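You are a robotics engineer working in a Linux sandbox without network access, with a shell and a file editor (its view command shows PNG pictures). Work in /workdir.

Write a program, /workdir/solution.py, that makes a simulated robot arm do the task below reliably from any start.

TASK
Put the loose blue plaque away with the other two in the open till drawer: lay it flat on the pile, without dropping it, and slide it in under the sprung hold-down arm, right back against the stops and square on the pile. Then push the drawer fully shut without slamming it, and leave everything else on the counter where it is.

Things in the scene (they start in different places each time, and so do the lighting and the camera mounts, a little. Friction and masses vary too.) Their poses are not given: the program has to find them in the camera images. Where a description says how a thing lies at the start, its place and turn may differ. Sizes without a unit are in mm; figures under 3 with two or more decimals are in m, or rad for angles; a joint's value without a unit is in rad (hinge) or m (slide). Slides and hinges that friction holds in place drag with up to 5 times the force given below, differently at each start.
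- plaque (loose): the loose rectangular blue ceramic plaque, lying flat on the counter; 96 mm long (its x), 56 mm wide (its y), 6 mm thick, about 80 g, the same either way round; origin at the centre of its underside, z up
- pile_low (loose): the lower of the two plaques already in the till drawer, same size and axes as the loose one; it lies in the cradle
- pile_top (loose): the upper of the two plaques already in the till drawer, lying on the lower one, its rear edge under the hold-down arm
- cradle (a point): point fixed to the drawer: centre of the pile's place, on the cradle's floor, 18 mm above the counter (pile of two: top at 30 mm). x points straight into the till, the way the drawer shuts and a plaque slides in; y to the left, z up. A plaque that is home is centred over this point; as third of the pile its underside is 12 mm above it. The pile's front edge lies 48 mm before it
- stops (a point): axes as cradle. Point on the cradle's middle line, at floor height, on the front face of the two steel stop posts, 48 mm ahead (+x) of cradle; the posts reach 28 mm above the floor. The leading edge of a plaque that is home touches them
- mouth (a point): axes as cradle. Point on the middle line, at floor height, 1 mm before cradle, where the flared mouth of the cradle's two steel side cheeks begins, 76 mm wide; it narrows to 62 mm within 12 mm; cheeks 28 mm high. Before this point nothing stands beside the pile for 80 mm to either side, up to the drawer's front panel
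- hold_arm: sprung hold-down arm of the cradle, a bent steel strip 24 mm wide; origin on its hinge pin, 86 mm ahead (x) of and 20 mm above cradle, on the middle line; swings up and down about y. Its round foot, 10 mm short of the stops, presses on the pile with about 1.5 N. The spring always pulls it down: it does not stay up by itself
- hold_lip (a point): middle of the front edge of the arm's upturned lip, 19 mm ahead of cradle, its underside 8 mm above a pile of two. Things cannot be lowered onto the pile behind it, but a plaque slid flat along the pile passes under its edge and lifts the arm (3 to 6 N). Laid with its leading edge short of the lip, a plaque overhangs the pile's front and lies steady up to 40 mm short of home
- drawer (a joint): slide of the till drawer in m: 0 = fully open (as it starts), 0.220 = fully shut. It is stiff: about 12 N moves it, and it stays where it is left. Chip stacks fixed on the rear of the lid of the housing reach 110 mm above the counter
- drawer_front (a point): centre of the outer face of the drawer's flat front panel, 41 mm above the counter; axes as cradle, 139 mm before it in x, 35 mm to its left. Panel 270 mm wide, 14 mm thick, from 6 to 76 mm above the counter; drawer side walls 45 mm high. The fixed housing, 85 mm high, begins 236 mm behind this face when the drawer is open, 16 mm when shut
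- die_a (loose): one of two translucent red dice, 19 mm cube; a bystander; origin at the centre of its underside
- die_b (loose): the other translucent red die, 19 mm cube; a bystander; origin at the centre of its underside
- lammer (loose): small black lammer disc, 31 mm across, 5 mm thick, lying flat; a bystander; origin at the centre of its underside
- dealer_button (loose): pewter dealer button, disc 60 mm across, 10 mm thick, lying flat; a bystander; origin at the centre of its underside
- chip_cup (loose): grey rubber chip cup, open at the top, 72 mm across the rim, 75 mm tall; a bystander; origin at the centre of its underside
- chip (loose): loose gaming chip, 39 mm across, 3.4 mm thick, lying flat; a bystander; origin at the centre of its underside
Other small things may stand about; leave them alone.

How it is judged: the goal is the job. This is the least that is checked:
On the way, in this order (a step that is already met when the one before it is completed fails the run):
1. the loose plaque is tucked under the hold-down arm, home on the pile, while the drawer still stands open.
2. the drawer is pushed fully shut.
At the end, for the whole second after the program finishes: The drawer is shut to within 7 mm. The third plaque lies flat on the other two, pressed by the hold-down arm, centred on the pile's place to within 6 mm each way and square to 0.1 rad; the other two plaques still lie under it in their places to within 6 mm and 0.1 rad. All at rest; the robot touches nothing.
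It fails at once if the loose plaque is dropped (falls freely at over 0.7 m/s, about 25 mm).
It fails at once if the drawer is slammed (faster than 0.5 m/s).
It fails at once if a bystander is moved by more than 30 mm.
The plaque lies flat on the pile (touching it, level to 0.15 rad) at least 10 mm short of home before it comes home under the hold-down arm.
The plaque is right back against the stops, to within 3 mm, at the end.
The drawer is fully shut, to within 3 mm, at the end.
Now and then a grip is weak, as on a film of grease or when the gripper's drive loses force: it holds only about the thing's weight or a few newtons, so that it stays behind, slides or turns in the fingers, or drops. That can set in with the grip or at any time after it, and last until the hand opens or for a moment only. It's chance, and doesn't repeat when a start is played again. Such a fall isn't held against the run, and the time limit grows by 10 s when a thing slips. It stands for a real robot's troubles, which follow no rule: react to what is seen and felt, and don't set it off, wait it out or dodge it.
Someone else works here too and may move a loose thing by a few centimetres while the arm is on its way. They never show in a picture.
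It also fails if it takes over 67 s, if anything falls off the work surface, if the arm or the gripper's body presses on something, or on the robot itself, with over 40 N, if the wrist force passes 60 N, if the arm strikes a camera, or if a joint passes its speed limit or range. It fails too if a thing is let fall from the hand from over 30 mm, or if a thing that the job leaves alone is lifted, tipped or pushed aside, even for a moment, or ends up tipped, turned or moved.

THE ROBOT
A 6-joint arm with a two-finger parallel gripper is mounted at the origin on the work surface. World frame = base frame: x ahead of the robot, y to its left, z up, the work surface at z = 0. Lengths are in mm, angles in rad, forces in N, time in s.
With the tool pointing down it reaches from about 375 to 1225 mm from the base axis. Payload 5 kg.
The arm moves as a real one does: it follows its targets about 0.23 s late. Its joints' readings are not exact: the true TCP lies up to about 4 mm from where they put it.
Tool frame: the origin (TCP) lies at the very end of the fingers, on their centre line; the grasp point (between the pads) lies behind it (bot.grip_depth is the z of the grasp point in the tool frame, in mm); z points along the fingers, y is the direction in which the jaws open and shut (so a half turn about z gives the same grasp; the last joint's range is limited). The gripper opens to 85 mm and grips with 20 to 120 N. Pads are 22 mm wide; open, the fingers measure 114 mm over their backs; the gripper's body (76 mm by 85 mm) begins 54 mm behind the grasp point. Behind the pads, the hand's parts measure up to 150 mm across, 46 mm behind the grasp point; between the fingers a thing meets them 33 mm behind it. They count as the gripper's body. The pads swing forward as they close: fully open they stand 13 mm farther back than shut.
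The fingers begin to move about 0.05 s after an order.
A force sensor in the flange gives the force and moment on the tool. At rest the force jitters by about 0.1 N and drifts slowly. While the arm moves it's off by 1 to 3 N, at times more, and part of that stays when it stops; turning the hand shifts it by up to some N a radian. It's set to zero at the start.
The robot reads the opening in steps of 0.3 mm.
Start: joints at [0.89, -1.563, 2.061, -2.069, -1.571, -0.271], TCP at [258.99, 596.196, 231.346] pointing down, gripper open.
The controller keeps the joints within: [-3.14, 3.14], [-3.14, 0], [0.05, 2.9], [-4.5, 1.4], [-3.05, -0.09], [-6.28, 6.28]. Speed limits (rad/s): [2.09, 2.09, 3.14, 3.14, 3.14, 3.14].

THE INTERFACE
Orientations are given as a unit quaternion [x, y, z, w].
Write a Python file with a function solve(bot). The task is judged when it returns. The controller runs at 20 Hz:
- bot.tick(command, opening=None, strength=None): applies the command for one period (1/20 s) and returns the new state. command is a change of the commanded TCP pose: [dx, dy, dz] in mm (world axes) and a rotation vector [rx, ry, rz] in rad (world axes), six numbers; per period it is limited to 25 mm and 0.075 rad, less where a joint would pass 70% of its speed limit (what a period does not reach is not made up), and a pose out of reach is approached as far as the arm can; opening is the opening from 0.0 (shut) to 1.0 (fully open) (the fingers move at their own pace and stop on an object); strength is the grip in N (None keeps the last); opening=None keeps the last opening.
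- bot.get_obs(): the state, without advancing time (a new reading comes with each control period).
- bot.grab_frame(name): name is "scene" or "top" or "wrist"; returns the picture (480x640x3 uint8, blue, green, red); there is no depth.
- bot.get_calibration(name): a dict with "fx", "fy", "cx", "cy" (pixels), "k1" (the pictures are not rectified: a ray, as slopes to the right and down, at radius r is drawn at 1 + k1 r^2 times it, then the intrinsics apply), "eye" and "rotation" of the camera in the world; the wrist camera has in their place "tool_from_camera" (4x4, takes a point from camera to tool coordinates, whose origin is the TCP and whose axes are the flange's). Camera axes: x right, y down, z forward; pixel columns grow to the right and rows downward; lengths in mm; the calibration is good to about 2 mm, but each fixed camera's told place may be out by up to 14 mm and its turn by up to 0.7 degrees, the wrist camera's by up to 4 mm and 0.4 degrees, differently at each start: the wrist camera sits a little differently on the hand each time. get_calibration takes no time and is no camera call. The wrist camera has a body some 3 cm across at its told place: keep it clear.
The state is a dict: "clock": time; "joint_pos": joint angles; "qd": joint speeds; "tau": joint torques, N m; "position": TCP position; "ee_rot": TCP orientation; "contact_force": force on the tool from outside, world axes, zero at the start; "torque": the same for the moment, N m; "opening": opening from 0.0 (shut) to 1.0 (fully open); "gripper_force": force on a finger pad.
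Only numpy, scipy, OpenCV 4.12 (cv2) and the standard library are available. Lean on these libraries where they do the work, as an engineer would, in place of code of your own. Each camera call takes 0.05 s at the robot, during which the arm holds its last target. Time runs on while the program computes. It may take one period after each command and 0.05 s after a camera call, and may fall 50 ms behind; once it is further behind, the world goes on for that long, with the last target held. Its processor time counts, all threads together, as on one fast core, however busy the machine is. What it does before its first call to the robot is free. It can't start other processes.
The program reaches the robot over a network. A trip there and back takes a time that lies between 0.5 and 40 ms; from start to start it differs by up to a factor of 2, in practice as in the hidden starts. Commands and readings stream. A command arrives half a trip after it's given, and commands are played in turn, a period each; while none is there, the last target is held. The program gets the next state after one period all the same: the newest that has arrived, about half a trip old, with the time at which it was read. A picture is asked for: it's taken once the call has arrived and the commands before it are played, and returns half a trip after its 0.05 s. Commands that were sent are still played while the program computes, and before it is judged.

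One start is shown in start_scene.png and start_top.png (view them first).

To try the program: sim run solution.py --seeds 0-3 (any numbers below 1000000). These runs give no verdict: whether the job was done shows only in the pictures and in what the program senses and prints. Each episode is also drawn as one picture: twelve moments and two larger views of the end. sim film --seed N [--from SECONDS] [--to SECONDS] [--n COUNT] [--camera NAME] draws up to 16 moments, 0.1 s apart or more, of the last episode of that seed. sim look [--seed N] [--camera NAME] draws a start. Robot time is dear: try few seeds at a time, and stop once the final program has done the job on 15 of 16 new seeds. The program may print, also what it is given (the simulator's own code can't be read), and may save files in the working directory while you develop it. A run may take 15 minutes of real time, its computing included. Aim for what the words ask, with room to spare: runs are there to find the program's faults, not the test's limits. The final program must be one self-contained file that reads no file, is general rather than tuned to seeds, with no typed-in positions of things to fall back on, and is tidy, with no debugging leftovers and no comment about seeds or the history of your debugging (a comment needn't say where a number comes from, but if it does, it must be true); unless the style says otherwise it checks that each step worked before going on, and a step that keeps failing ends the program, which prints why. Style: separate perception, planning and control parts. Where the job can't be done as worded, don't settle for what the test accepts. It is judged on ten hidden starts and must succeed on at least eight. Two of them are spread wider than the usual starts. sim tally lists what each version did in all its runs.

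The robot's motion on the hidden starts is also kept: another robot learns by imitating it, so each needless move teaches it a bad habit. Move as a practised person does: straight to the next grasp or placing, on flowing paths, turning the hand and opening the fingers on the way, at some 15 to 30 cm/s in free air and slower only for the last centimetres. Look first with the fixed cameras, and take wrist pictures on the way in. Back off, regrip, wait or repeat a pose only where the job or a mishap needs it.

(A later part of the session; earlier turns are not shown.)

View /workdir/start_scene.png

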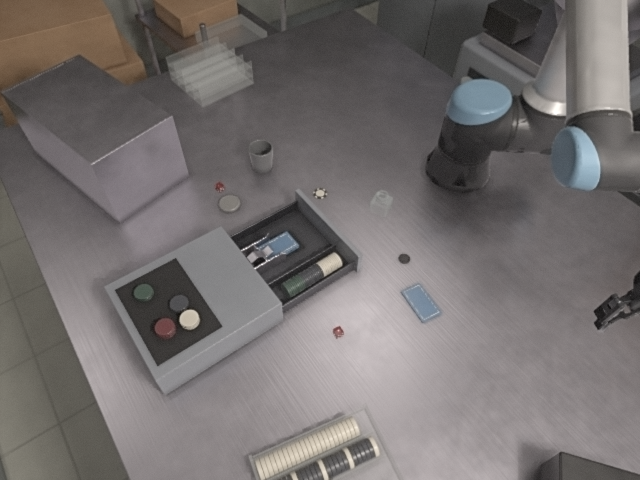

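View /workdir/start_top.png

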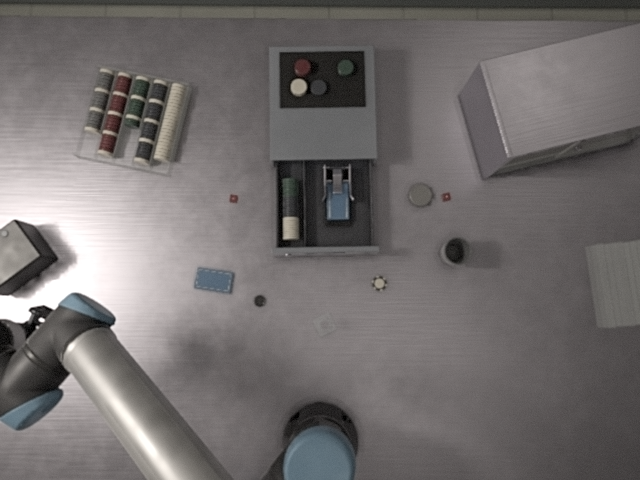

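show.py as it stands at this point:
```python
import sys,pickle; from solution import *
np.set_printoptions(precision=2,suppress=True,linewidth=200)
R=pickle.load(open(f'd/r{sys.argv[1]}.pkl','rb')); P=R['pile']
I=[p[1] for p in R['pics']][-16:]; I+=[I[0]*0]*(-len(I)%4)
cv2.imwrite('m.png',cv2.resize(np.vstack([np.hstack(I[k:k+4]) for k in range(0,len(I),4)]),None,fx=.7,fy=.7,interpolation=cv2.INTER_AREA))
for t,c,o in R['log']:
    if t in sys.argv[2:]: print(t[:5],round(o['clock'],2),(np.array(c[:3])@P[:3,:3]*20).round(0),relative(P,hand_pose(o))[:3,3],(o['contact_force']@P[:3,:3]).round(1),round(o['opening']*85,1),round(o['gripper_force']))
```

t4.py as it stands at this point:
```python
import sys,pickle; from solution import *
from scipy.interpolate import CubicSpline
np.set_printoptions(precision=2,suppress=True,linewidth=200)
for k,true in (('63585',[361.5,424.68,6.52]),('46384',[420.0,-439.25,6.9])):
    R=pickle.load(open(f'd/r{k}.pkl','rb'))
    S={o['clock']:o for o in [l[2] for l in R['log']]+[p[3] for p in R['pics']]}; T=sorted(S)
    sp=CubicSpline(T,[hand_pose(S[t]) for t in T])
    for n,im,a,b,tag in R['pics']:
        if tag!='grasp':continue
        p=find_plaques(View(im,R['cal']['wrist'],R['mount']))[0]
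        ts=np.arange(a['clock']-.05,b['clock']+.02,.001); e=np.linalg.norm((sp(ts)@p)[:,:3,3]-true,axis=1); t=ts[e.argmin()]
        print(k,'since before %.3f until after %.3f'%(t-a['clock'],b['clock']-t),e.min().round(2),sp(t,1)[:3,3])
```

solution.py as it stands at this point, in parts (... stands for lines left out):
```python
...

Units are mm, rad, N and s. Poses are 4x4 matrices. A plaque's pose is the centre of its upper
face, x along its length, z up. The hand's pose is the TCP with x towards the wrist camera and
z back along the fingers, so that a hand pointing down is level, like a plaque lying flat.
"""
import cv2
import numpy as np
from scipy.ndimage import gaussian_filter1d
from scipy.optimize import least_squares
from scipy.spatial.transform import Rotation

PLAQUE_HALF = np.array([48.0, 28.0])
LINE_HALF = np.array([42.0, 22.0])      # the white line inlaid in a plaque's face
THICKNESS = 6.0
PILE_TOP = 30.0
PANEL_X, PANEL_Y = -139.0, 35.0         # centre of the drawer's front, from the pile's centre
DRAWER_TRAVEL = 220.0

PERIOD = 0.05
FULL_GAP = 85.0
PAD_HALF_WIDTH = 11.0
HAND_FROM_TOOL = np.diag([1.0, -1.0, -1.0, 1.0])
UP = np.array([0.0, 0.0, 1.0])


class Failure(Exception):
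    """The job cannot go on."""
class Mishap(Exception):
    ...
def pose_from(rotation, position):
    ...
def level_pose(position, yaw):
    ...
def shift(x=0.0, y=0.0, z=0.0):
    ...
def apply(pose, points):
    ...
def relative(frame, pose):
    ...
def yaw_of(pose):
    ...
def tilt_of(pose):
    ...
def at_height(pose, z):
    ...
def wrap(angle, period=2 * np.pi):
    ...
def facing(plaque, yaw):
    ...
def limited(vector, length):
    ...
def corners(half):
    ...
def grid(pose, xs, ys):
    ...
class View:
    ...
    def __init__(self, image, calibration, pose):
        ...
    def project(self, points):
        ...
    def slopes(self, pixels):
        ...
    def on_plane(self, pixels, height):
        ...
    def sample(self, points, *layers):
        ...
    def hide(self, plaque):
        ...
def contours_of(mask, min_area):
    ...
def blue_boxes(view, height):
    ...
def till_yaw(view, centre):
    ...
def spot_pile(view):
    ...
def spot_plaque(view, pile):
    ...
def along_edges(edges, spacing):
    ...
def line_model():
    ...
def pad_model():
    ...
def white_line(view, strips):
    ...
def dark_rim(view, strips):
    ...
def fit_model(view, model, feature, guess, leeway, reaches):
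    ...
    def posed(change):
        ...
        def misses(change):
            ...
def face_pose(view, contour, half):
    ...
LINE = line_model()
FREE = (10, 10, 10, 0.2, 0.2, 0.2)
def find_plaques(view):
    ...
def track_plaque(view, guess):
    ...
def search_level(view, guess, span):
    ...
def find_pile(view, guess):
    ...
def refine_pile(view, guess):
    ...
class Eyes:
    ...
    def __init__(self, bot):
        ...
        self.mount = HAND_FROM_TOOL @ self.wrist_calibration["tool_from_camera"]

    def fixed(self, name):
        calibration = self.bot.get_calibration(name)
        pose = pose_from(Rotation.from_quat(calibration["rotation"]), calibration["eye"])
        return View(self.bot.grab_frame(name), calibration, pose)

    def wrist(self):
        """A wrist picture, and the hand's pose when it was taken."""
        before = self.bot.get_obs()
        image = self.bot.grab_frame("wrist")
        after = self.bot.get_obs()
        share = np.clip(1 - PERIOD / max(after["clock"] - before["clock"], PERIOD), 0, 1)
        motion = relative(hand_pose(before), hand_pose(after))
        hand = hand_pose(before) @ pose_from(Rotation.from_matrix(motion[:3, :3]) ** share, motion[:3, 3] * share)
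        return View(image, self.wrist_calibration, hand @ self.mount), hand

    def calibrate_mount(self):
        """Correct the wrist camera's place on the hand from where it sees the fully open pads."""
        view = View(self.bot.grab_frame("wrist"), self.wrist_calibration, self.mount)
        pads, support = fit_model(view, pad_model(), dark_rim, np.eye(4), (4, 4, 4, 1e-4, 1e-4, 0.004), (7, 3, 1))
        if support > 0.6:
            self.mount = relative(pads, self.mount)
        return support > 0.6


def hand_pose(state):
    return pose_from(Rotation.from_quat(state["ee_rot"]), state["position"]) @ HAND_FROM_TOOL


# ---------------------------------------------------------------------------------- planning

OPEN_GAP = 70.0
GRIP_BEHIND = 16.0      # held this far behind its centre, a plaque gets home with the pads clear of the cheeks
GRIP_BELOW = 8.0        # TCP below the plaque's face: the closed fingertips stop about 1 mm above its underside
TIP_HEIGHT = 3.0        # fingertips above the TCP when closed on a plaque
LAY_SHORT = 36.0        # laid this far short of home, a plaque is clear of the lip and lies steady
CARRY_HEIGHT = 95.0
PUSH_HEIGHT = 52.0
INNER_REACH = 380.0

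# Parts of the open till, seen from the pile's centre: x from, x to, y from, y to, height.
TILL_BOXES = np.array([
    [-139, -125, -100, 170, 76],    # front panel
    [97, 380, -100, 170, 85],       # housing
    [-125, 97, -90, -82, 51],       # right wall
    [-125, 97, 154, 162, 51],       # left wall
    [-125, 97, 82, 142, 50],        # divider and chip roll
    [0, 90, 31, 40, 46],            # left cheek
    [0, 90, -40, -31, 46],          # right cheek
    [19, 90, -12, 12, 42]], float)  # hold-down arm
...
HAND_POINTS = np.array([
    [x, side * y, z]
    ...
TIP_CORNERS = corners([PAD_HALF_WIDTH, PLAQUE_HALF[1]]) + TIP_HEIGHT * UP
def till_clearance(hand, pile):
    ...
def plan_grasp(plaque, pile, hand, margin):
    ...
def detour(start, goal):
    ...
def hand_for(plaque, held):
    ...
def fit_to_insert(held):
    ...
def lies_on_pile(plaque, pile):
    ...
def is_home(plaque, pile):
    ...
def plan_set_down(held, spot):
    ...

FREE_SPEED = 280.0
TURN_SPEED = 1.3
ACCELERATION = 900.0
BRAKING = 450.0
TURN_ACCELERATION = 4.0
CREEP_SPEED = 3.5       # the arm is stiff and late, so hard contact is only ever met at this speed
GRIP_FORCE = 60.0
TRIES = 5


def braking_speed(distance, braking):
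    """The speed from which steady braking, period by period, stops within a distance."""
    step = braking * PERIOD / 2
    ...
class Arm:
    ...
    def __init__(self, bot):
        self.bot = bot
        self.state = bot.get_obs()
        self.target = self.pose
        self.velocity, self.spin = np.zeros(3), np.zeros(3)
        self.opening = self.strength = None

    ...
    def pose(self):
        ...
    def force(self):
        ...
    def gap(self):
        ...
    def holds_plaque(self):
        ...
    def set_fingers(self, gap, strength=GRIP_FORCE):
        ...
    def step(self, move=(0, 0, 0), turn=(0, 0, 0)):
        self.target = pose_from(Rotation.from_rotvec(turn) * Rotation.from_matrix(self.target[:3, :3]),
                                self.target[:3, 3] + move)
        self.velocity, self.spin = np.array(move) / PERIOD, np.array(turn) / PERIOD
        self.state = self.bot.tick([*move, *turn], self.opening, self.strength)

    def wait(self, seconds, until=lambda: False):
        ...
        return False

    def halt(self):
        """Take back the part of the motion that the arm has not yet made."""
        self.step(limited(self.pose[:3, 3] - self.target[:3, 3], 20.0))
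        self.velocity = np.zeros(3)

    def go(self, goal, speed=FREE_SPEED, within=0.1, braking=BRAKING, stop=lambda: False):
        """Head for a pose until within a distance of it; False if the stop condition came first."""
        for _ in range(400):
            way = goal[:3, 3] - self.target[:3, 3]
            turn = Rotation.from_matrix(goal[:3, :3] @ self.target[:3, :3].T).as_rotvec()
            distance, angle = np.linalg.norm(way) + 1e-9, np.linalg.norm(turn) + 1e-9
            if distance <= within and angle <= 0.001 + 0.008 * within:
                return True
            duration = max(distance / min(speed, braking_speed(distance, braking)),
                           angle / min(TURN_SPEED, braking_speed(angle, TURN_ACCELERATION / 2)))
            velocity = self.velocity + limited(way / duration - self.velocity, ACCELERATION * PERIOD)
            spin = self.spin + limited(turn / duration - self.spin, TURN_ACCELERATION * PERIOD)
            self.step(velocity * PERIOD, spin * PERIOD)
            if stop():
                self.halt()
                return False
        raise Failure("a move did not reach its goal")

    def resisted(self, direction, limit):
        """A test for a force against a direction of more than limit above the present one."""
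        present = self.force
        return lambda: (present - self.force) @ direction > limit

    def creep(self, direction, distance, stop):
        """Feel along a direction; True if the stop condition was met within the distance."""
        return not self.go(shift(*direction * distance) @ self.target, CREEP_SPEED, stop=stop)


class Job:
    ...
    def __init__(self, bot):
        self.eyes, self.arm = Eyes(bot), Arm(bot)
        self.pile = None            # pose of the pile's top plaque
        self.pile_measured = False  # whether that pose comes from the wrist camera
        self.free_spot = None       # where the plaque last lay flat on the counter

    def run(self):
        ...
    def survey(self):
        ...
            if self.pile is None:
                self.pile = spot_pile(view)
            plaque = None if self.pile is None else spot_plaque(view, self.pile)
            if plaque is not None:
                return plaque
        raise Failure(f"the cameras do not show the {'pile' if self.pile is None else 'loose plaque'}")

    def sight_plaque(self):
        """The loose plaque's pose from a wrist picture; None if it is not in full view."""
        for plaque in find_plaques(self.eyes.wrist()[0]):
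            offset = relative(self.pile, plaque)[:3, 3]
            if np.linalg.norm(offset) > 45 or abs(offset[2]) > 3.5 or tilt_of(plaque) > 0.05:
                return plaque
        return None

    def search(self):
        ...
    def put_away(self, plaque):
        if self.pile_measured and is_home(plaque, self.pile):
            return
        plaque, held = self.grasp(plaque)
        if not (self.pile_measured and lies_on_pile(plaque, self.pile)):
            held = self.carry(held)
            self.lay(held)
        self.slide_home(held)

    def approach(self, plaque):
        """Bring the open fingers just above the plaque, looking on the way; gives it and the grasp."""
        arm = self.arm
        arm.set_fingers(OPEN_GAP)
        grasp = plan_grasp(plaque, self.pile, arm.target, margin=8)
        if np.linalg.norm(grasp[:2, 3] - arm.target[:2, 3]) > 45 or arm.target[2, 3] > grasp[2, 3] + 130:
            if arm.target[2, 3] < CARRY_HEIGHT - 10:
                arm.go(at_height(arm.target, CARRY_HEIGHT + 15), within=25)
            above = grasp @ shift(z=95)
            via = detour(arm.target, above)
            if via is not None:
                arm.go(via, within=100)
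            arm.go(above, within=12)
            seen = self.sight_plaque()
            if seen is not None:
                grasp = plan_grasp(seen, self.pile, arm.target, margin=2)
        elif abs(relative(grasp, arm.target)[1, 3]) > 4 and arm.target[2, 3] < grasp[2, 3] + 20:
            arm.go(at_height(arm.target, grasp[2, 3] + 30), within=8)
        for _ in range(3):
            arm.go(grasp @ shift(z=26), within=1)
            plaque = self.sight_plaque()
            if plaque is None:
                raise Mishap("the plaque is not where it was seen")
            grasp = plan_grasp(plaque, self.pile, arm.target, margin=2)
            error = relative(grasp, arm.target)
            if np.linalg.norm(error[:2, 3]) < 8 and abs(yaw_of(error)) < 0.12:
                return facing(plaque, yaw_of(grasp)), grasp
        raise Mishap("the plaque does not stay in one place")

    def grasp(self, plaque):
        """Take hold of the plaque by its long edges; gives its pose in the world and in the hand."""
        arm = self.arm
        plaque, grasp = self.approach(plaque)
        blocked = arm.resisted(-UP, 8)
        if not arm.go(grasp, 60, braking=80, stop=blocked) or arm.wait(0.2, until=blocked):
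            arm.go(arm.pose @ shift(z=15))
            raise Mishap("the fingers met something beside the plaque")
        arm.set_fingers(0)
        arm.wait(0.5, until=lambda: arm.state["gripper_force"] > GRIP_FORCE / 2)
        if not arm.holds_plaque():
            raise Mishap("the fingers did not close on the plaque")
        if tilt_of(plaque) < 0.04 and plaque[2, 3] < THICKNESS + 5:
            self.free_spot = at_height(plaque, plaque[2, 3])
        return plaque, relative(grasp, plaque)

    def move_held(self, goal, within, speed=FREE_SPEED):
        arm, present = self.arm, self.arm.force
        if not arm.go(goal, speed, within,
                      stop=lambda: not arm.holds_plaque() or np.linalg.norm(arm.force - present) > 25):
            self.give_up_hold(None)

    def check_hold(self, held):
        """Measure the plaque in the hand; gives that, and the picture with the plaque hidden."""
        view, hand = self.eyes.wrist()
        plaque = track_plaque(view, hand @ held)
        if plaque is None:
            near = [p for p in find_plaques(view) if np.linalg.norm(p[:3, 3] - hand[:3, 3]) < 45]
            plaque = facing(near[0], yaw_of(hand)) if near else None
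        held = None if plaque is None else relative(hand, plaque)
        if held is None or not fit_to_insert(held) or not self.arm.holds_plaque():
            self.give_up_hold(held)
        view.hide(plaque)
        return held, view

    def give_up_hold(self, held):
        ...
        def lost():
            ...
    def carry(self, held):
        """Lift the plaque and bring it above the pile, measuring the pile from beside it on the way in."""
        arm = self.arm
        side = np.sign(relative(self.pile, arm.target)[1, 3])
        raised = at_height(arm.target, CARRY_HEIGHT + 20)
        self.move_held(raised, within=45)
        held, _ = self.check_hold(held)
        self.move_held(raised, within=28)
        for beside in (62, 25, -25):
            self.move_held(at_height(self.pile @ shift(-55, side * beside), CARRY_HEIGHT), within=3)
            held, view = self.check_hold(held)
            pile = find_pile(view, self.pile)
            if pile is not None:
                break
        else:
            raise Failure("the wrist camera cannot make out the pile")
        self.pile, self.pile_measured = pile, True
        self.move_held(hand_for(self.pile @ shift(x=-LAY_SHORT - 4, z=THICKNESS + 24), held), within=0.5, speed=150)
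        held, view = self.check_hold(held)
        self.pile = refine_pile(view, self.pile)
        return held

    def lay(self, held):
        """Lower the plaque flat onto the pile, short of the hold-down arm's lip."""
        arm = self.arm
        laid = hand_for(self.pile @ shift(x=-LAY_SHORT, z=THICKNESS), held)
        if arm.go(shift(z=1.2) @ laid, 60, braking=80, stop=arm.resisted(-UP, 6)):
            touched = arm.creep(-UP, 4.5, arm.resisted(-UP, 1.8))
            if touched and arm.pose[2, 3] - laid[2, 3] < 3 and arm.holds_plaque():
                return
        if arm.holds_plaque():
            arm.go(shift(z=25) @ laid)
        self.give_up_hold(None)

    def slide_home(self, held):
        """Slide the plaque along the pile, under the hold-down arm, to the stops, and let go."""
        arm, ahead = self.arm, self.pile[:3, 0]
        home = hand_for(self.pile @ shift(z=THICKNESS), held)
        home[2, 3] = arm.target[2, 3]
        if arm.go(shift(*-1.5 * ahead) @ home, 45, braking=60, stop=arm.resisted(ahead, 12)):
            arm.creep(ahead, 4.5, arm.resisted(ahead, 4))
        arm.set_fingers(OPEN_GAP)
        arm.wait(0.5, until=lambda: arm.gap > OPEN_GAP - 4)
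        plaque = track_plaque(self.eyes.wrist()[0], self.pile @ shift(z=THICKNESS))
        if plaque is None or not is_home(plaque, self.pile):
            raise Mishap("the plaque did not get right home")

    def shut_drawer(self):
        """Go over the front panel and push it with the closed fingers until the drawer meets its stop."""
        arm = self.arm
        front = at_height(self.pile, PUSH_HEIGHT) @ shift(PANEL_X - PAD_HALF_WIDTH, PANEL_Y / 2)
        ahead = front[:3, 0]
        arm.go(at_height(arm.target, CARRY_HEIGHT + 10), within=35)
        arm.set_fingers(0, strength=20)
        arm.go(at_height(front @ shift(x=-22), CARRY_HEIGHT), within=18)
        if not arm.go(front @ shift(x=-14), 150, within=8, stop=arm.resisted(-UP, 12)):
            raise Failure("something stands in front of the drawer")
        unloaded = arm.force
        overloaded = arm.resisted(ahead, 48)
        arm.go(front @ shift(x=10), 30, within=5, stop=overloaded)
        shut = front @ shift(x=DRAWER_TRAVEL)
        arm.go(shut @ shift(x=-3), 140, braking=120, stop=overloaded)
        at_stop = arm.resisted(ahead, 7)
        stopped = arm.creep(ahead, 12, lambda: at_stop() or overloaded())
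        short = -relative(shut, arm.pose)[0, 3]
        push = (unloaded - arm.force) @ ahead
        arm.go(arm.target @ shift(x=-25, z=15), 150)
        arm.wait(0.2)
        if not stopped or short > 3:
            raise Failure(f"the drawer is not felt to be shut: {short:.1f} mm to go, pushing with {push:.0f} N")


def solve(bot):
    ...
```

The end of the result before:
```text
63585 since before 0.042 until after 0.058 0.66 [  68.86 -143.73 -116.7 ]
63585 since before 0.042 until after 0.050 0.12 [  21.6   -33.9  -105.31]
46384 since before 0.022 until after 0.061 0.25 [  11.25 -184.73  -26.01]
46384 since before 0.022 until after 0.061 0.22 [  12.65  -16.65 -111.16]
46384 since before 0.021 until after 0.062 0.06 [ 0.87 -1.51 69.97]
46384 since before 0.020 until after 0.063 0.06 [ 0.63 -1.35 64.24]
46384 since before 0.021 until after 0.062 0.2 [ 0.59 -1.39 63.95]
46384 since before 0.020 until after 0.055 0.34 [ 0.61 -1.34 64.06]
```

```bash
cd /workdir; cat > ed.py <<'E'
def edit(*pairs):
    s=open('solution.py').read()
    for a,b in pairs:
        if isinstance(a,tuple):
            i=s.index(a[0]); j=s.index(a[1],i); s=s[:i]+b+s[j:]
        else:
            assert s.count(a)==1,(s.count(a),a); s=s.replace(a,b)
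    open('solution.py','w').write(s)
E
python3 - <<'E'
from ed import edit
edit(
("from scipy.ndimage","from scipy.interpolate import CubicSpline\nfrom scipy.ndimage"),
("FULL_GAP = 85.0\n","PICTURE_AGE = 0.057                     # a picture is this much older than the reading that follows it\nFULL_GAP = 85.0\n"),
(("    def wrist(self):","    def calibrate_mount"),'''    def wrist(self, trail):
        """A wrist picture and the hand's pose when it was taken, given the hand's poses so far by time."""
        image = self.bot.grab_frame("wrist")
        state = self.bot.get_obs()
        times, poses = zip(*list({**trail, state["clock"]: hand_pose(state)}.items())[-4:])
        hand = CubicSpline(times, poses)(state["clock"] - PICTURE_AGE)
        return View(image, self.wrist_calibration, hand @ self.mount), hand

'''),
("GRIP_BELOW = 8.0 ","GRIP_BELOW = 7.8 "),("TIP_HEIGHT = 3.0","TIP_HEIGHT = 2.5"),
("the closed fingertips stop about 1 mm above its underside","the closed fingertips stop just above its underside"),
("        self.target = self.pose\n","        self.target = self.pose\n        self.trail = {}\n"),
("self.opening, self.strength)\n","self.opening, self.strength)\n        self.trail[self.state[\"clock\"]] = self.pose\n"),
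("find_plaques(self.eyes.wrist()[0])","find_plaques(self.look()[0])"),
("view, hand = self.eyes.wrist()","view, hand = self.look()"),
("track_plaque(self.eyes.wrist()[0]","track_plaque(self.look()[0]"),
("    def sight_plaque(self):","    def look(self):\n        return self.eyes.wrist(self.arm.trail)\n\n    def sight_plaque(self):"),
('''stop=lambda: False):
        """Head for a pose until within a distance of it; False if the stop condition came first."""
''','''stop=lambda: False, give=lambda: np.zeros(3)):
        """Head for a pose until within a distance of it; False if the stop condition came first.

        give is asked each period how far hand and goal should yield.
        """
'''),
("            self.step(velocity * PERIOD, spin * PERIOD)\n","            aside = give()\n            goal = shift(*aside) @ goal\n            self.step(velocity * PERIOD + aside, spin * PERIOD)\n"),
("    def creep(self","""    def giving_way(self, direction, unloaded):
        \"\"\"A give that yields to forces of more than a few newtons across a direction.\"\"\"
        def give():
            load = self.force - unloaded
            load -= (load @ direction) * direction
            return (load - limited(load, 4.0)) * COMPLIANCE * PERIOD
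        return give

    def creep(self"""),
("GRIP_FORCE = 60.0","COMPLIANCE = 0.04       # mm/s per newton\nGRIP_FORCE = 60.0"),
("arm.go(grasp @ shift(z=26), within=1)","arm.go(grasp @ shift(z=18), within=0.5, braking=220)"),
("np.linalg.norm(error[:2, 3]) < 8 and abs(yaw_of(error)) < 0.12","np.linalg.norm(error[:2, 3]) < 6 and abs(yaw_of(error)) < 0.1"),
("if not arm.go(grasp, 60, braking=80, stop=blocked) or arm.wait(0.2, until=blocked):","if not arm.go(grasp, 45, braking=80, stop=blocked):"),
("        arm.set_fingers(0)\n        arm.wait(0.5","        for gap in np.linspace(OPEN_GAP, 2 * PLAQUE_HALF[1] - 1, 7)[1:]:\n            arm.set_fingers(gap)\n            arm.step()\n        arm.set_fingers(0)\n        arm.wait(0.5"),
(("    def move_held","    def check_hold"),'''    def move_held(self, goal, **pace):
        arm = self.arm
        if not arm.go(goal, **pace, stop=lambda: not arm.holds_plaque() or np.linalg.norm(arm.force[:2]) > 30):
            self.give_up_hold(None)

'''),
("        self.move_held(hand_for(self.pile @ shift(x=-LAY_SHORT - 4, z=THICKNESS + 24), held), within=0.5, speed=150)\n",
"""        laid = hand_for(self.pile @ shift(x=-LAY_SHORT, z=THICKNESS), held)
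        self.move_held(shift(z=48) @ laid, within=12, speed=150)
        self.move_held(shift(z=20) @ laid, within=0.5, braking=150)
"""),
("            held = self.carry(held)\n            self.lay(held)\n        self.slide_home(held)","            held = self.carry(held)\n            self.lay(held)\n        self.slide_home(held)"),
("        blocked = arm.resisted(-UP, 8)\n","        self.unloaded = arm.force\n        blocked = arm.resisted(-UP, 8)\n"),
("        if arm.go(shift(z=1.2) @ laid, 60,","        self.unloaded = arm.force\n        if arm.go(shift(z=0.8) @ laid, 45,"),
("        if arm.go(shift(*-1.5 * ahead) @ home, 45, braking=60, stop=arm.resisted(ahead, 12)):","        if arm.go(shift(*-ahead) @ home, 45, braking=60,\n                  stop=arm.resisted(ahead, 12), give=arm.giving_way(ahead, self.unloaded)):"),
("arm.resisted(ahead, 4))","arm.resisted(ahead, 3))"),
("        self.free_spot = None ","        self.unloaded = None        # force reading just before the hand last came into contact\n        self.free_spot = None "),
("arm.go(shut @ shift(x=-3), 140, braking=120, stop=overloaded)","arm.go(shut @ shift(x=-1), 150, braking=120, stop=overloaded, give=arm.giving_way(ahead, unloaded))"),
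)
E
cat solution.py harness.py > dev.py; sim run dev.py --seeds 2-5
```

```text
seed 2: ran (21.57 s)
  peaks (forces smoothed over 0.04 s; joint_speed as a share of its limit): {'wrist_N': 33.71, 'joint_speed': 0.44}; upsets: ['plaque was moved 19 mm at 3.7 s']
  printed:
    The plaque is home and the drawer is shut.
    0.00 survey [411.6 -429.9 6.0 | 0.000 0.000 1.337] F0.0 pile[572.8 49.8 30.0 | 0.000 0.000 -0.128]
         fit (4, 4, 4) [-1.0 -1.2 1.3 | -0.000 0.000 -0.007] sup 0.97
    4.20 sight_plaque [420.0 -440.1 7.1 | -0.005 0.003 1.340] F0.0 
    5.13 sight_plaque [419.9 -439.1 6.8 | -0.005 0.001 1.340] F0.0 
    6.27 grasp [419.9 -439.1 6.8 | -0.005 0.001 1.340] [16.0 -0.0 7.8 | -0.005 0.001 -0.000] F32.6 
    6.72 check_hold [16.1 0.1 6.8 | -0.002 0.006 0.002]  F0.0 
    8.90 check_hold [15.9 0.2 6.8 | -0.008 0.008 0.002]  F0.0 
         fit (10, 10, 3) [561.2 47.6 29.8 | -0.002 0.001 -0.132] sup 0.90
    9.97 check_hold [15.9 0.2 6.8 | -0.009 0.008 0.003]  F0.0 
         fit (2, 5, 2) [561.2 48.3 30.5 | -0.002 0.002 -0.135] sup 0.31
    9.97 carry [15.9 0.2 6.8 | -0.009 0.008 0.003] F15.8 pile[561.2 48.3 30.5 | -0.002 0.002 -0.135]
    11.26 lay None F7.3 
         home? [1.5 -0.1 6.2 | -0.008 -0.004 0.001]
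    13.66 slide_home None F18.2 
    20.24 shut_drawer None F36.7 
    rec 46384
seed 3: ran (18.71 s)
  peaks (forces smoothed over 0.04 s; joint_speed as a share of its limit): {'wrist_N': 33.92, 'joint_speed': 0.36}; upsets: ['plaque was moved 25 mm at 0.9 s']
  printed:
    The plaque is home and the drawer is shut.
    0.00 survey [427.8 318.6 6.0 | 0.000 0.000 2.064] F0.0 pile[616.1 -131.3 30.0 | 0.000 0.000 0.024]
         fit (4, 4, 4) [2.6 -0.7 3.5 | 0.000 0.000 -0.000] sup 0.97
    1.69 sight_plaque [416.2 353.1 7.1 | 0.001 -0.001 -1.113] F0.0 
    2.67 sight_plaque [417.1 352.0 7.2 | -0.004 0.004 2.032] F0.0 
    3.80 grasp [417.1 352.0 7.2 | -0.004 0.004 2.032] [16.0 0.0 7.8 | -0.004 0.004 -0.000] F36.2 
    4.25 check_hold [16.4 -0.1 5.8 | 0.001 0.009 -0.000]  F0.0 
    6.28 check_hold [16.5 0.0 5.8 | 0.004 0.008 0.001]  F0.0 
         fit (10, 10, 3) [615.6 -115.9 30.6 | -0.000 -0.000 0.031] sup 0.91
    7.31 check_hold [16.5 0.1 5.7 | -0.002 0.009 0.001]  F0.0 
         fit (2, 5, 2) [616.0 -118.6 30.9 | -0.000 -0.000 0.022] sup 0.32
    7.31 carry [16.5 0.1 5.7 | -0.002 0.009 0.001] F20.4 pile[616.0 -118.6 30.9 | -0.000 -0.000 0.022]
    8.74 lay None F6.4 
         home? [1.1 -0.2 5.9 | 0.006 -0.000 -0.001]
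    11.04 slide_home None F17.4 
    17.38 shut_drawer None F35.2 
    rec 77887
seed 4: ran (18.51 s)
  peaks (forces smoothed over 0.04 s; joint_speed as a share of its limit): {'wrist_N': 31.09, 'joint_speed': 0.38}
  printed:
    The plaque is home and the drawer is shut.
    0.00 survey [560.0 440.6 6.0 | 0.000 0.000 2.097] F0.0 pile[604.8 58.4 30.0 | 0.000 0.000 -0.134]
         fit (4, 4, 4) [2.8 -0.6 -1.3 | 0.000 0.000 0.007] sup 0.97
    2.05 sight_plaque [563.6 442.4 7.7 | 0.003 -0.001 -1.045] F0.0 
    2.98 sight_plaque [564.5 442.0 7.2 | 0.009 -0.001 -1.052] F0.0 
    4.11 grasp [564.5 442.0 7.2 | 0.009 -0.001 -1.052] [16.0 0.0 7.8 | 0.009 -0.001 0.000] F27.2 
    4.56 check_hold [15.8 -0.3 4.4 | 0.005 0.087 -0.003]  F0.0 
    6.24 check_hold [15.7 -0.3 4.4 | 0.006 0.088 -0.002]  F0.0 
         fit (10, 10, 3) [614.5 54.6 30.7 | 0.000 -0.000 -0.135] sup 0.77
    7.38 check_hold [15.7 -0.2 4.4 | 0.004 0.090 -0.002]  F0.0 
         fit (2, 5, 2) [615.4 54.7 30.7 | 0.000 -0.000 -0.135] sup 0.31
    7.38 carry [15.7 -0.2 4.4 | 0.004 0.090 -0.002] F13.9 pile[615.4 54.7 30.7 | 0.000 -0.000 -0.135]
    8.76 lay None F7.3 
         home? [0.7 -0.0 6.0 | -0.002 0.001 0.001]
    10.91 slide_home None F19.5 
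    17.18 shut_drawer None F34.5 
    rec 5472
seed 5: ran (22.18 s, 0.05 s of it while the program computed)
  peaks (forces smoothed over 0.04 s; joint_speed as a share of its limit): {'wrist_N': 32.12, 'joint_speed': 0.34}
  printed:
    The plaque is home and the drawer is shut.
    0.00 survey [528.7 -360.1 6.0 | 0.000 0.000 0.560] F0.0 pile[573.1 110.2 30.0 | 0.000 0.000 -0.072]
         fit (4, 4, 4) [4.8 -1.5 -0.2 | -0.000 0.000 -0.002] sup 0.97
    4.05 sight_plaque [534.8 -361.2 7.1 | -0.007 0.001 0.549] F0.0 
    4.99 sight_plaque [535.3 -362.0 7.4 | -0.014 0.003 0.549] F0.0 
    6.12 grasp [535.3 -362.0 7.4 | -0.014 0.003 0.549] [16.0 0.0 7.8 | -0.014 0.003 0.000] F29.6 
    6.58 check_hold [16.0 0.1 6.3 | -0.008 0.005 -0.000]  F0.0 
    8.61 check_hold [16.0 0.0 6.4 | -0.007 0.004 -0.000]  F0.0 
         fit (10, 10, 3) [620.7 117.8 30.0 | 0.000 0.000 -0.072] sup 0.00
    9.04 check_hold [16.0 0.0 6.4 | -0.008 0.004 -0.000]  F0.0 
         fit (10, 10, 3) [576.1 113.3 30.6 | 0.000 -0.000 -0.080] sup 0.67
    9.98 check_hold [16.0 -0.0 6.4 | -0.008 0.003 -0.000]  F0.0 
         fit (2, 5, 2) [575.6 114.2 31.5 | 0.000 -0.000 -0.079] sup 0.31
    9.98 carry [16.0 -0.0 6.4 | -0.008 0.003 -0.000] F14.8 pile[575.6 114.2 31.5 | 0.000 -0.000 -0.079]
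    11.52 lay None F6.2 
         home? [2.2 -0.1 5.2 | -0.005 -0.002 0.002]
    14.12 slide_home None F17.2 
    20.85 shut_drawer None F31.4 
    rec 22819
seed 2 drawn, picture: /workdir/pics/film_9_2.png
seed 3 drawn, picture: /workdir/pics/film_9_3.png
seed 4 drawn, picture: /workdir/pics/film_9_4.png
seed 5 drawn, picture: /workdir/pics/film_9_5.png
4 run
```

```bash
cd /workdir; python3 show.py 22819 grasp | tail -14; cat solution.py > probe3.py; cat >> probe3.py <<'E'
def solve(bot):
    j=Job(bot); arm=j.arm; p=j.survey(); j.eyes.calibrate_mount()
    def rep(h):
        v,hand=j.look(); q=track_plaque(v,hand@h)
        if q is None: return 'none'
        q=relative(hand,q); return 'z%.1f p%.3f'%(q[2,3],-q[2,0])
    for st,extra in ((60,0),(25,0),(40,0),(100,0),(25,1),(40,1),(60,1),(40,1.6)):
        p,g=j.approach(p); g=g@shift(z=-extra); h=relative(g,p); arm.go(g,45,braking=80); f0=arm.force; F=[]
        for gap in np.linspace(70,55,7)[1:]: arm.set_fingers(gap,st); arm.step(); F.append((round(arm.gap),round((arm.force-f0)[2])))
        arm.set_fingers(0,st)
        for k in range(5): arm.step(); F.append((round(arm.gap,1),round((arm.force-f0)[2])))
        a=rep(h); arm.go(g@shift(z=60)); b=rep(h); arm.go(g@shift(z=60,y=-40)@level_pose([0,0,0],-.3)); arm.go(g@shift(z=30)); c=rep(h)
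        print(st,extra,F[4:],a,'|',b,'|',c)
        if extra>1.5: break
        v,hand=j.look(); h=relative(hand,track_plaque(v,hand@h))
        arm.go(shift(z=.8)@hand_for(at_height(p,p[2,3]),h),60,braking=80); arm.wait(.3); arm.set_fingers(70); arm.wait(.3)
    arm.go(level_pose([600,400,330],.5)); arm.go(level_pose([740,480,450],.5)@pose_from(Rotation.from_euler('y',-1.9),[0,0,0])); arm.wait(.4)
    cv2.imwrite('z.png',np.hstack([bot.grab_frame('scene'),bot.grab_frame('top')]))
E
sim run probe3.py --seeds 4
```

View /workdir/m.png

View /workdir/z.png

```text
grasp 5.47 [  1.  -1. -25.] [ -15.85 -486.84  -20.26] [ 2.3 -0.4 -0.5] 70.1 0
grasp 5.53 [  1.  -1. -21.] [ -15.79 -486.9   -22.06] [ 2.3 -0.4 -0.1] 70.1 0
grasp 5.58 [  1.  -1. -17.] [ -15.75 -486.97  -23.74] [ 2.6 -0.4 -0. ] 70.1 0
grasp 5.62 [  0.  -1. -13.] [ -15.7  -487.03  -25.29] [ 2.1 -0.5 -0.2] 70.1 0
grasp 5.67 [ 0. -0. -9.] [ -15.66 -487.08  -26.67] [ 2.1 -0.8 -0.4] 70.1 0
grasp 5.72 [ 0. -0. -5.] [ -15.63 -487.13  -27.89] [2.5 0.  0.2] 70.1 0
grasp 5.78 [0. 0. 0.] [ -15.6  -487.17  -28.92] [ 2.4 -0.1  0.4] 70.1 0
grasp 5.83 [0. 0. 0.] [ -15.57 -487.2   -29.76] [ 2.1 -0.5  0.5] 68.5 0
grasp 5.88 [0. 0. 0.] [ -15.56 -487.22  -30.41] [ 1.9 -0.6  0.4] 66.1 0
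grasp 5.92 [0. 0. 0.] [ -15.54 -487.24  -30.88] [ 2.  -0.3  0.2] 63.6 0
grasp 5.97 [0. 0. 0.] [ -15.53 -487.26  -31.2 ] [ 2.3 -0.1  0.3] 61.2 0
grasp 6.03 [0. 0. 0.] [ -15.51 -487.27  -31.42] [1.9 0.2 0.3] 58.7 0
grasp 6.08 [0. 0. 0.] [ -15.5  -487.28  -31.56] [ 2.4 -0.1  0.3] 56.0 0
grasp 6.12 [0. 0. 0.] [ -15.38 -487.41  -31.49] [-3.8  5.6 28.9] 54.1 40
seed 4: stopped at 6.49 s: the program stopped with an error, or used up its computing time (6.49 s)
  peaks (forces smoothed over 0.04 s; joint_speed as a share of its limit): {'wrist_N': 14.19, 'joint_speed': 0.34}
  printed:
    Traceback (most recent call last):
      File "/workdir/probe3.py", line 838, in solve
        v,hand=j.look(); h=relative(hand,track_plaque(v,hand@h))
                           ~~~~~~~~^^^^^^^^^^^^^^^^^^^^^^^^^^^^^
      File "/workdir/probe3.py", line 58, in relative
        return np.linalg.inv(frame) @ pose
               ~~~~~~~~~~~~~~~~~~~~~^~~~~~
    ValueError: matmul: Input operand 1 does not have enough dimensions (has 0, gufunc core with signature (n?,k),(k,m?)->(n?,m?) requires 1)
    60 0 [(61, 0), (58, 0), (55.8, 1), (53.6, 27), (53.3, 13), (53.3, 13), (53.3, 14)] z7.0 p0.001 | none | none
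seed 4 drawn, picture: /workdir/pics/film_10_4.png
1 run
```

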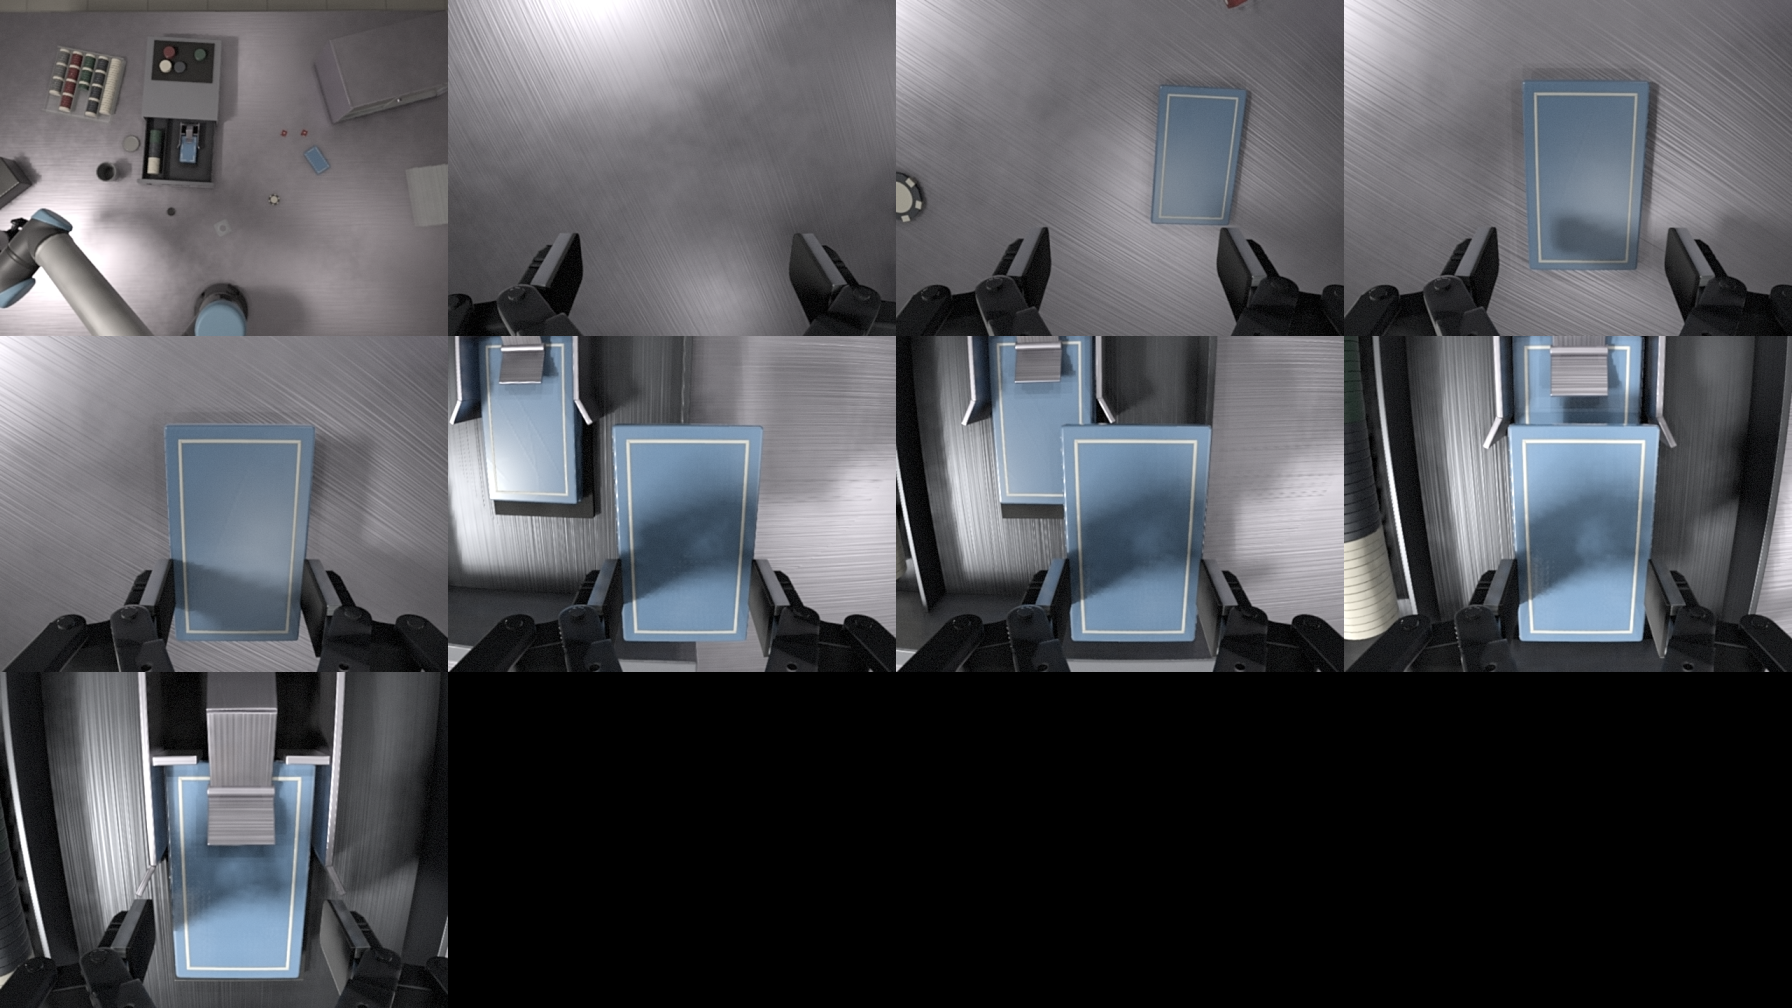

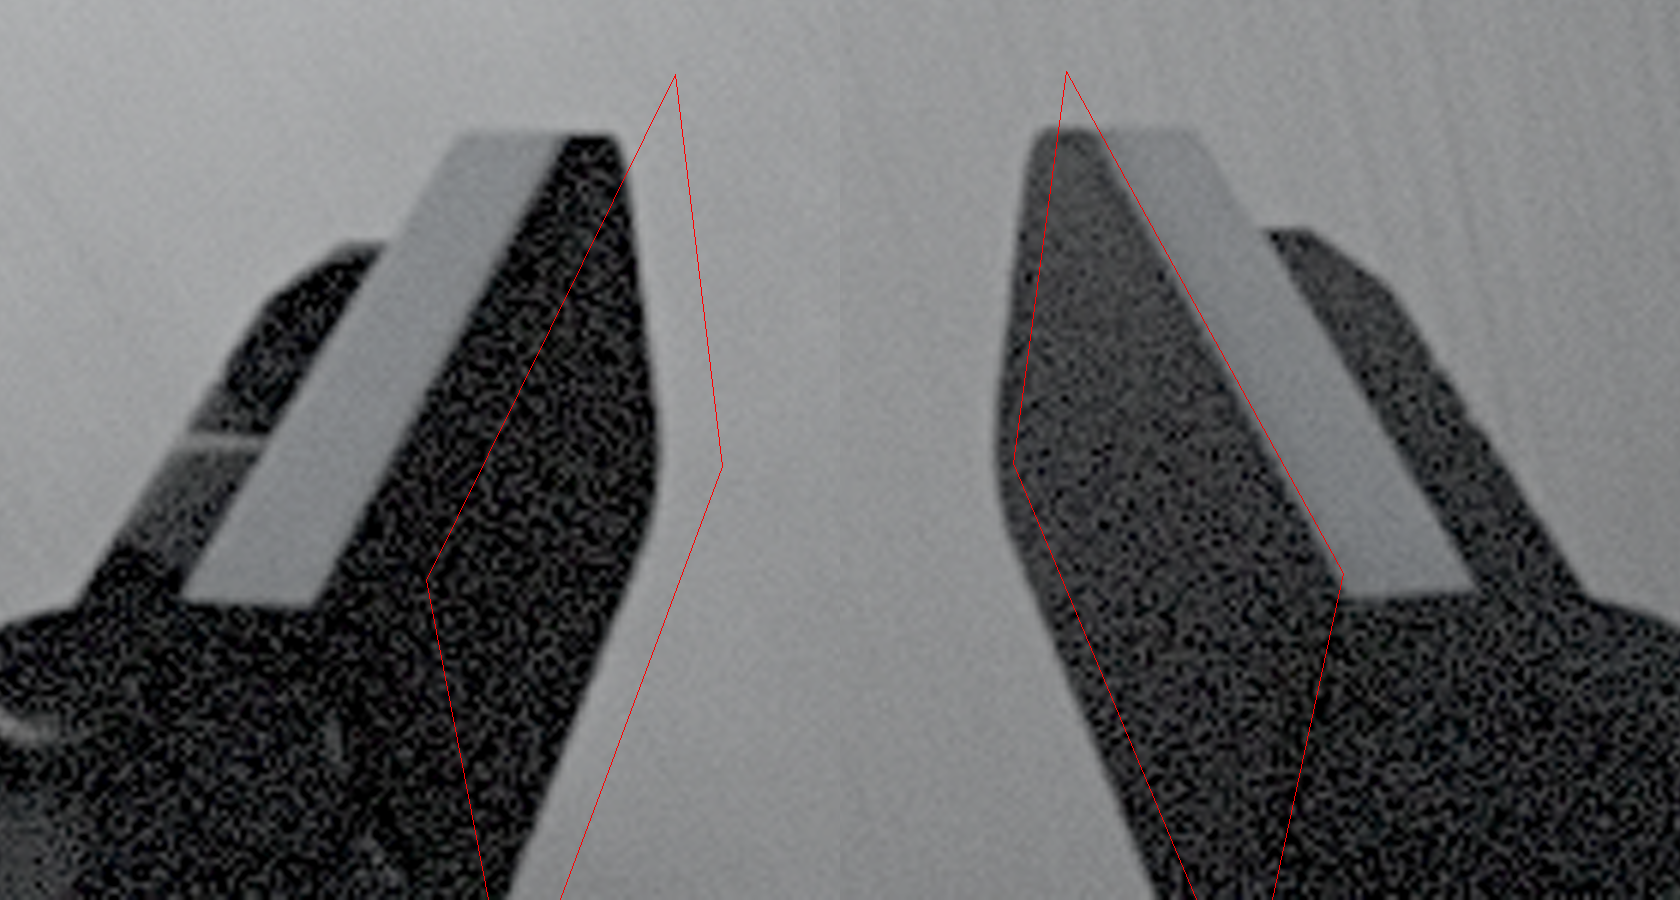

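```bash
cd /workdir; wc -l solution.py; f=$(sim film --seed 4 --from 4.2 --to 6.4 --n 12 --camera wrist | grep -o '/work.*png'); cp $f z.png
```

View /workdir/z.png

```text
823 solution.py
```

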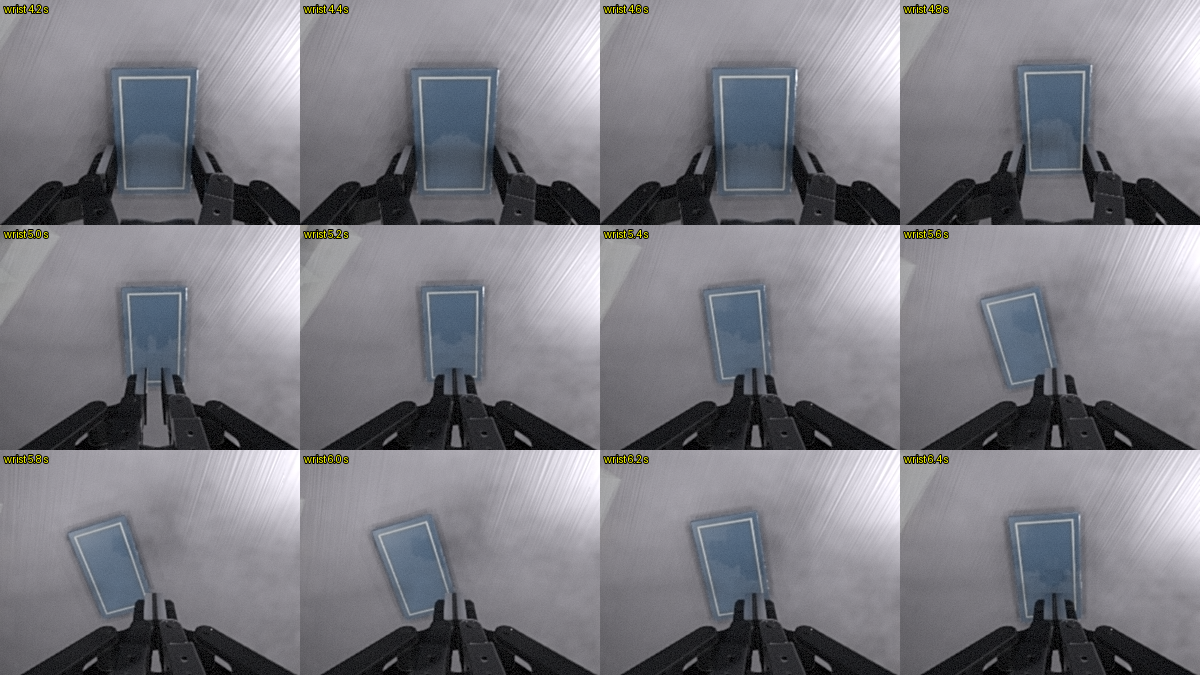

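```bash
cd /workdir; python3 - <<'E'
s=open('probe3.py').read()
s=s.replace("((60,0),(25,0),(40,0),(100,0),(25,1),(40,1),(60,1),(40,1.6))","((25,0),(40,0),(25,.7),(40,.7),(60,.7),(25,1.4),(40,1.4),(60,1.4),(30,2.0))")
s=s.replace("        v,hand=j.look(); h=rel","        if c=='none': arm.set_fingers(70); arm.wait(.7); continue\n        v,hand=j.look(); h=rel")
open('probe3.py','w').write(s)
E
sim run probe3.py --seeds 4
```

View /workdir/z.png

```text
seed 4: ran (53.71 s)
  peaks (forces smoothed over 0.04 s; joint_speed as a share of its limit): {'wrist_N': 14.2, 'joint_speed': 0.63}
  printed:
    25 0 [(61, 0), (58, 0), (55.8, 1), (54.7, 6), (54.7, 8), (54.7, 8), (54.7, 8)] z7.2 p0.001 | z7.1 p0.004 | z7.1 p0.003
    40 0 [(61, 0), (58, 0), (55.8, 1), (54.1, 12), (54.1, 10), (54.1, 11), (54.1, 11)] z7.0 p0.002 | z6.9 p0.004 | z6.9 p0.004
    25 0.7 [(61, 0), (58, 0), (55.8, 1), (54.7, 5), (54.7, 7), (54.7, 7), (54.7, 7)] z8.0 p0.001 | z7.9 p0.003 | z7.9 p0.003
    40 0.7 [(61, 0), (58, 0), (55.8, 1), (54.4, 9), (54.1, 9), (54.1, 9), (54.1, 10)] z8.4 p0.002 | none | none
    60 0.7 [(61, 0), (58, 0), (55.8, 1), (53.6, 23), (53.6, 12), (53.6, 13), (53.6, 13)] z7.6 p0.001 | z7.5 p0.003 | z7.5 p0.002
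    25 1.4 [(61, 0), (58, 0), (55.8, 3), (55.0, 7), (55.0, 9), (55.0, 10), (55.0, 10)] z8.7 p0.002 | z8.6 p0.003 | z8.6 p0.003
    40 1.4 [(61, 1), (58, 1), (55.8, 3), (54.4, 9), (54.4, 12), (54.4, 12), (54.4, 13)] z8.6 p0.001 | z8.5 p0.002 | z8.5 p0.003
    60 1.4 [(61, 0), (58, 0), (55.8, 2), (53.6, 19), (53.6, 12), (53.6, 12), (53.6, 13)] z8.3 p0.002 | z8.2 p0.003 | z8.2 p0.004
    30 2.0 [(61, 0), (58, 0), (55.8, 3), (54.7, 10), (54.7, 12), (54.7, 12), (54.7, 13)] z8.7 p0.002 | z8.6 p0.002 | z8.6 p0.002
seed 4 drawn, picture: /workdir/pics/film_11_4.png
1 run
```

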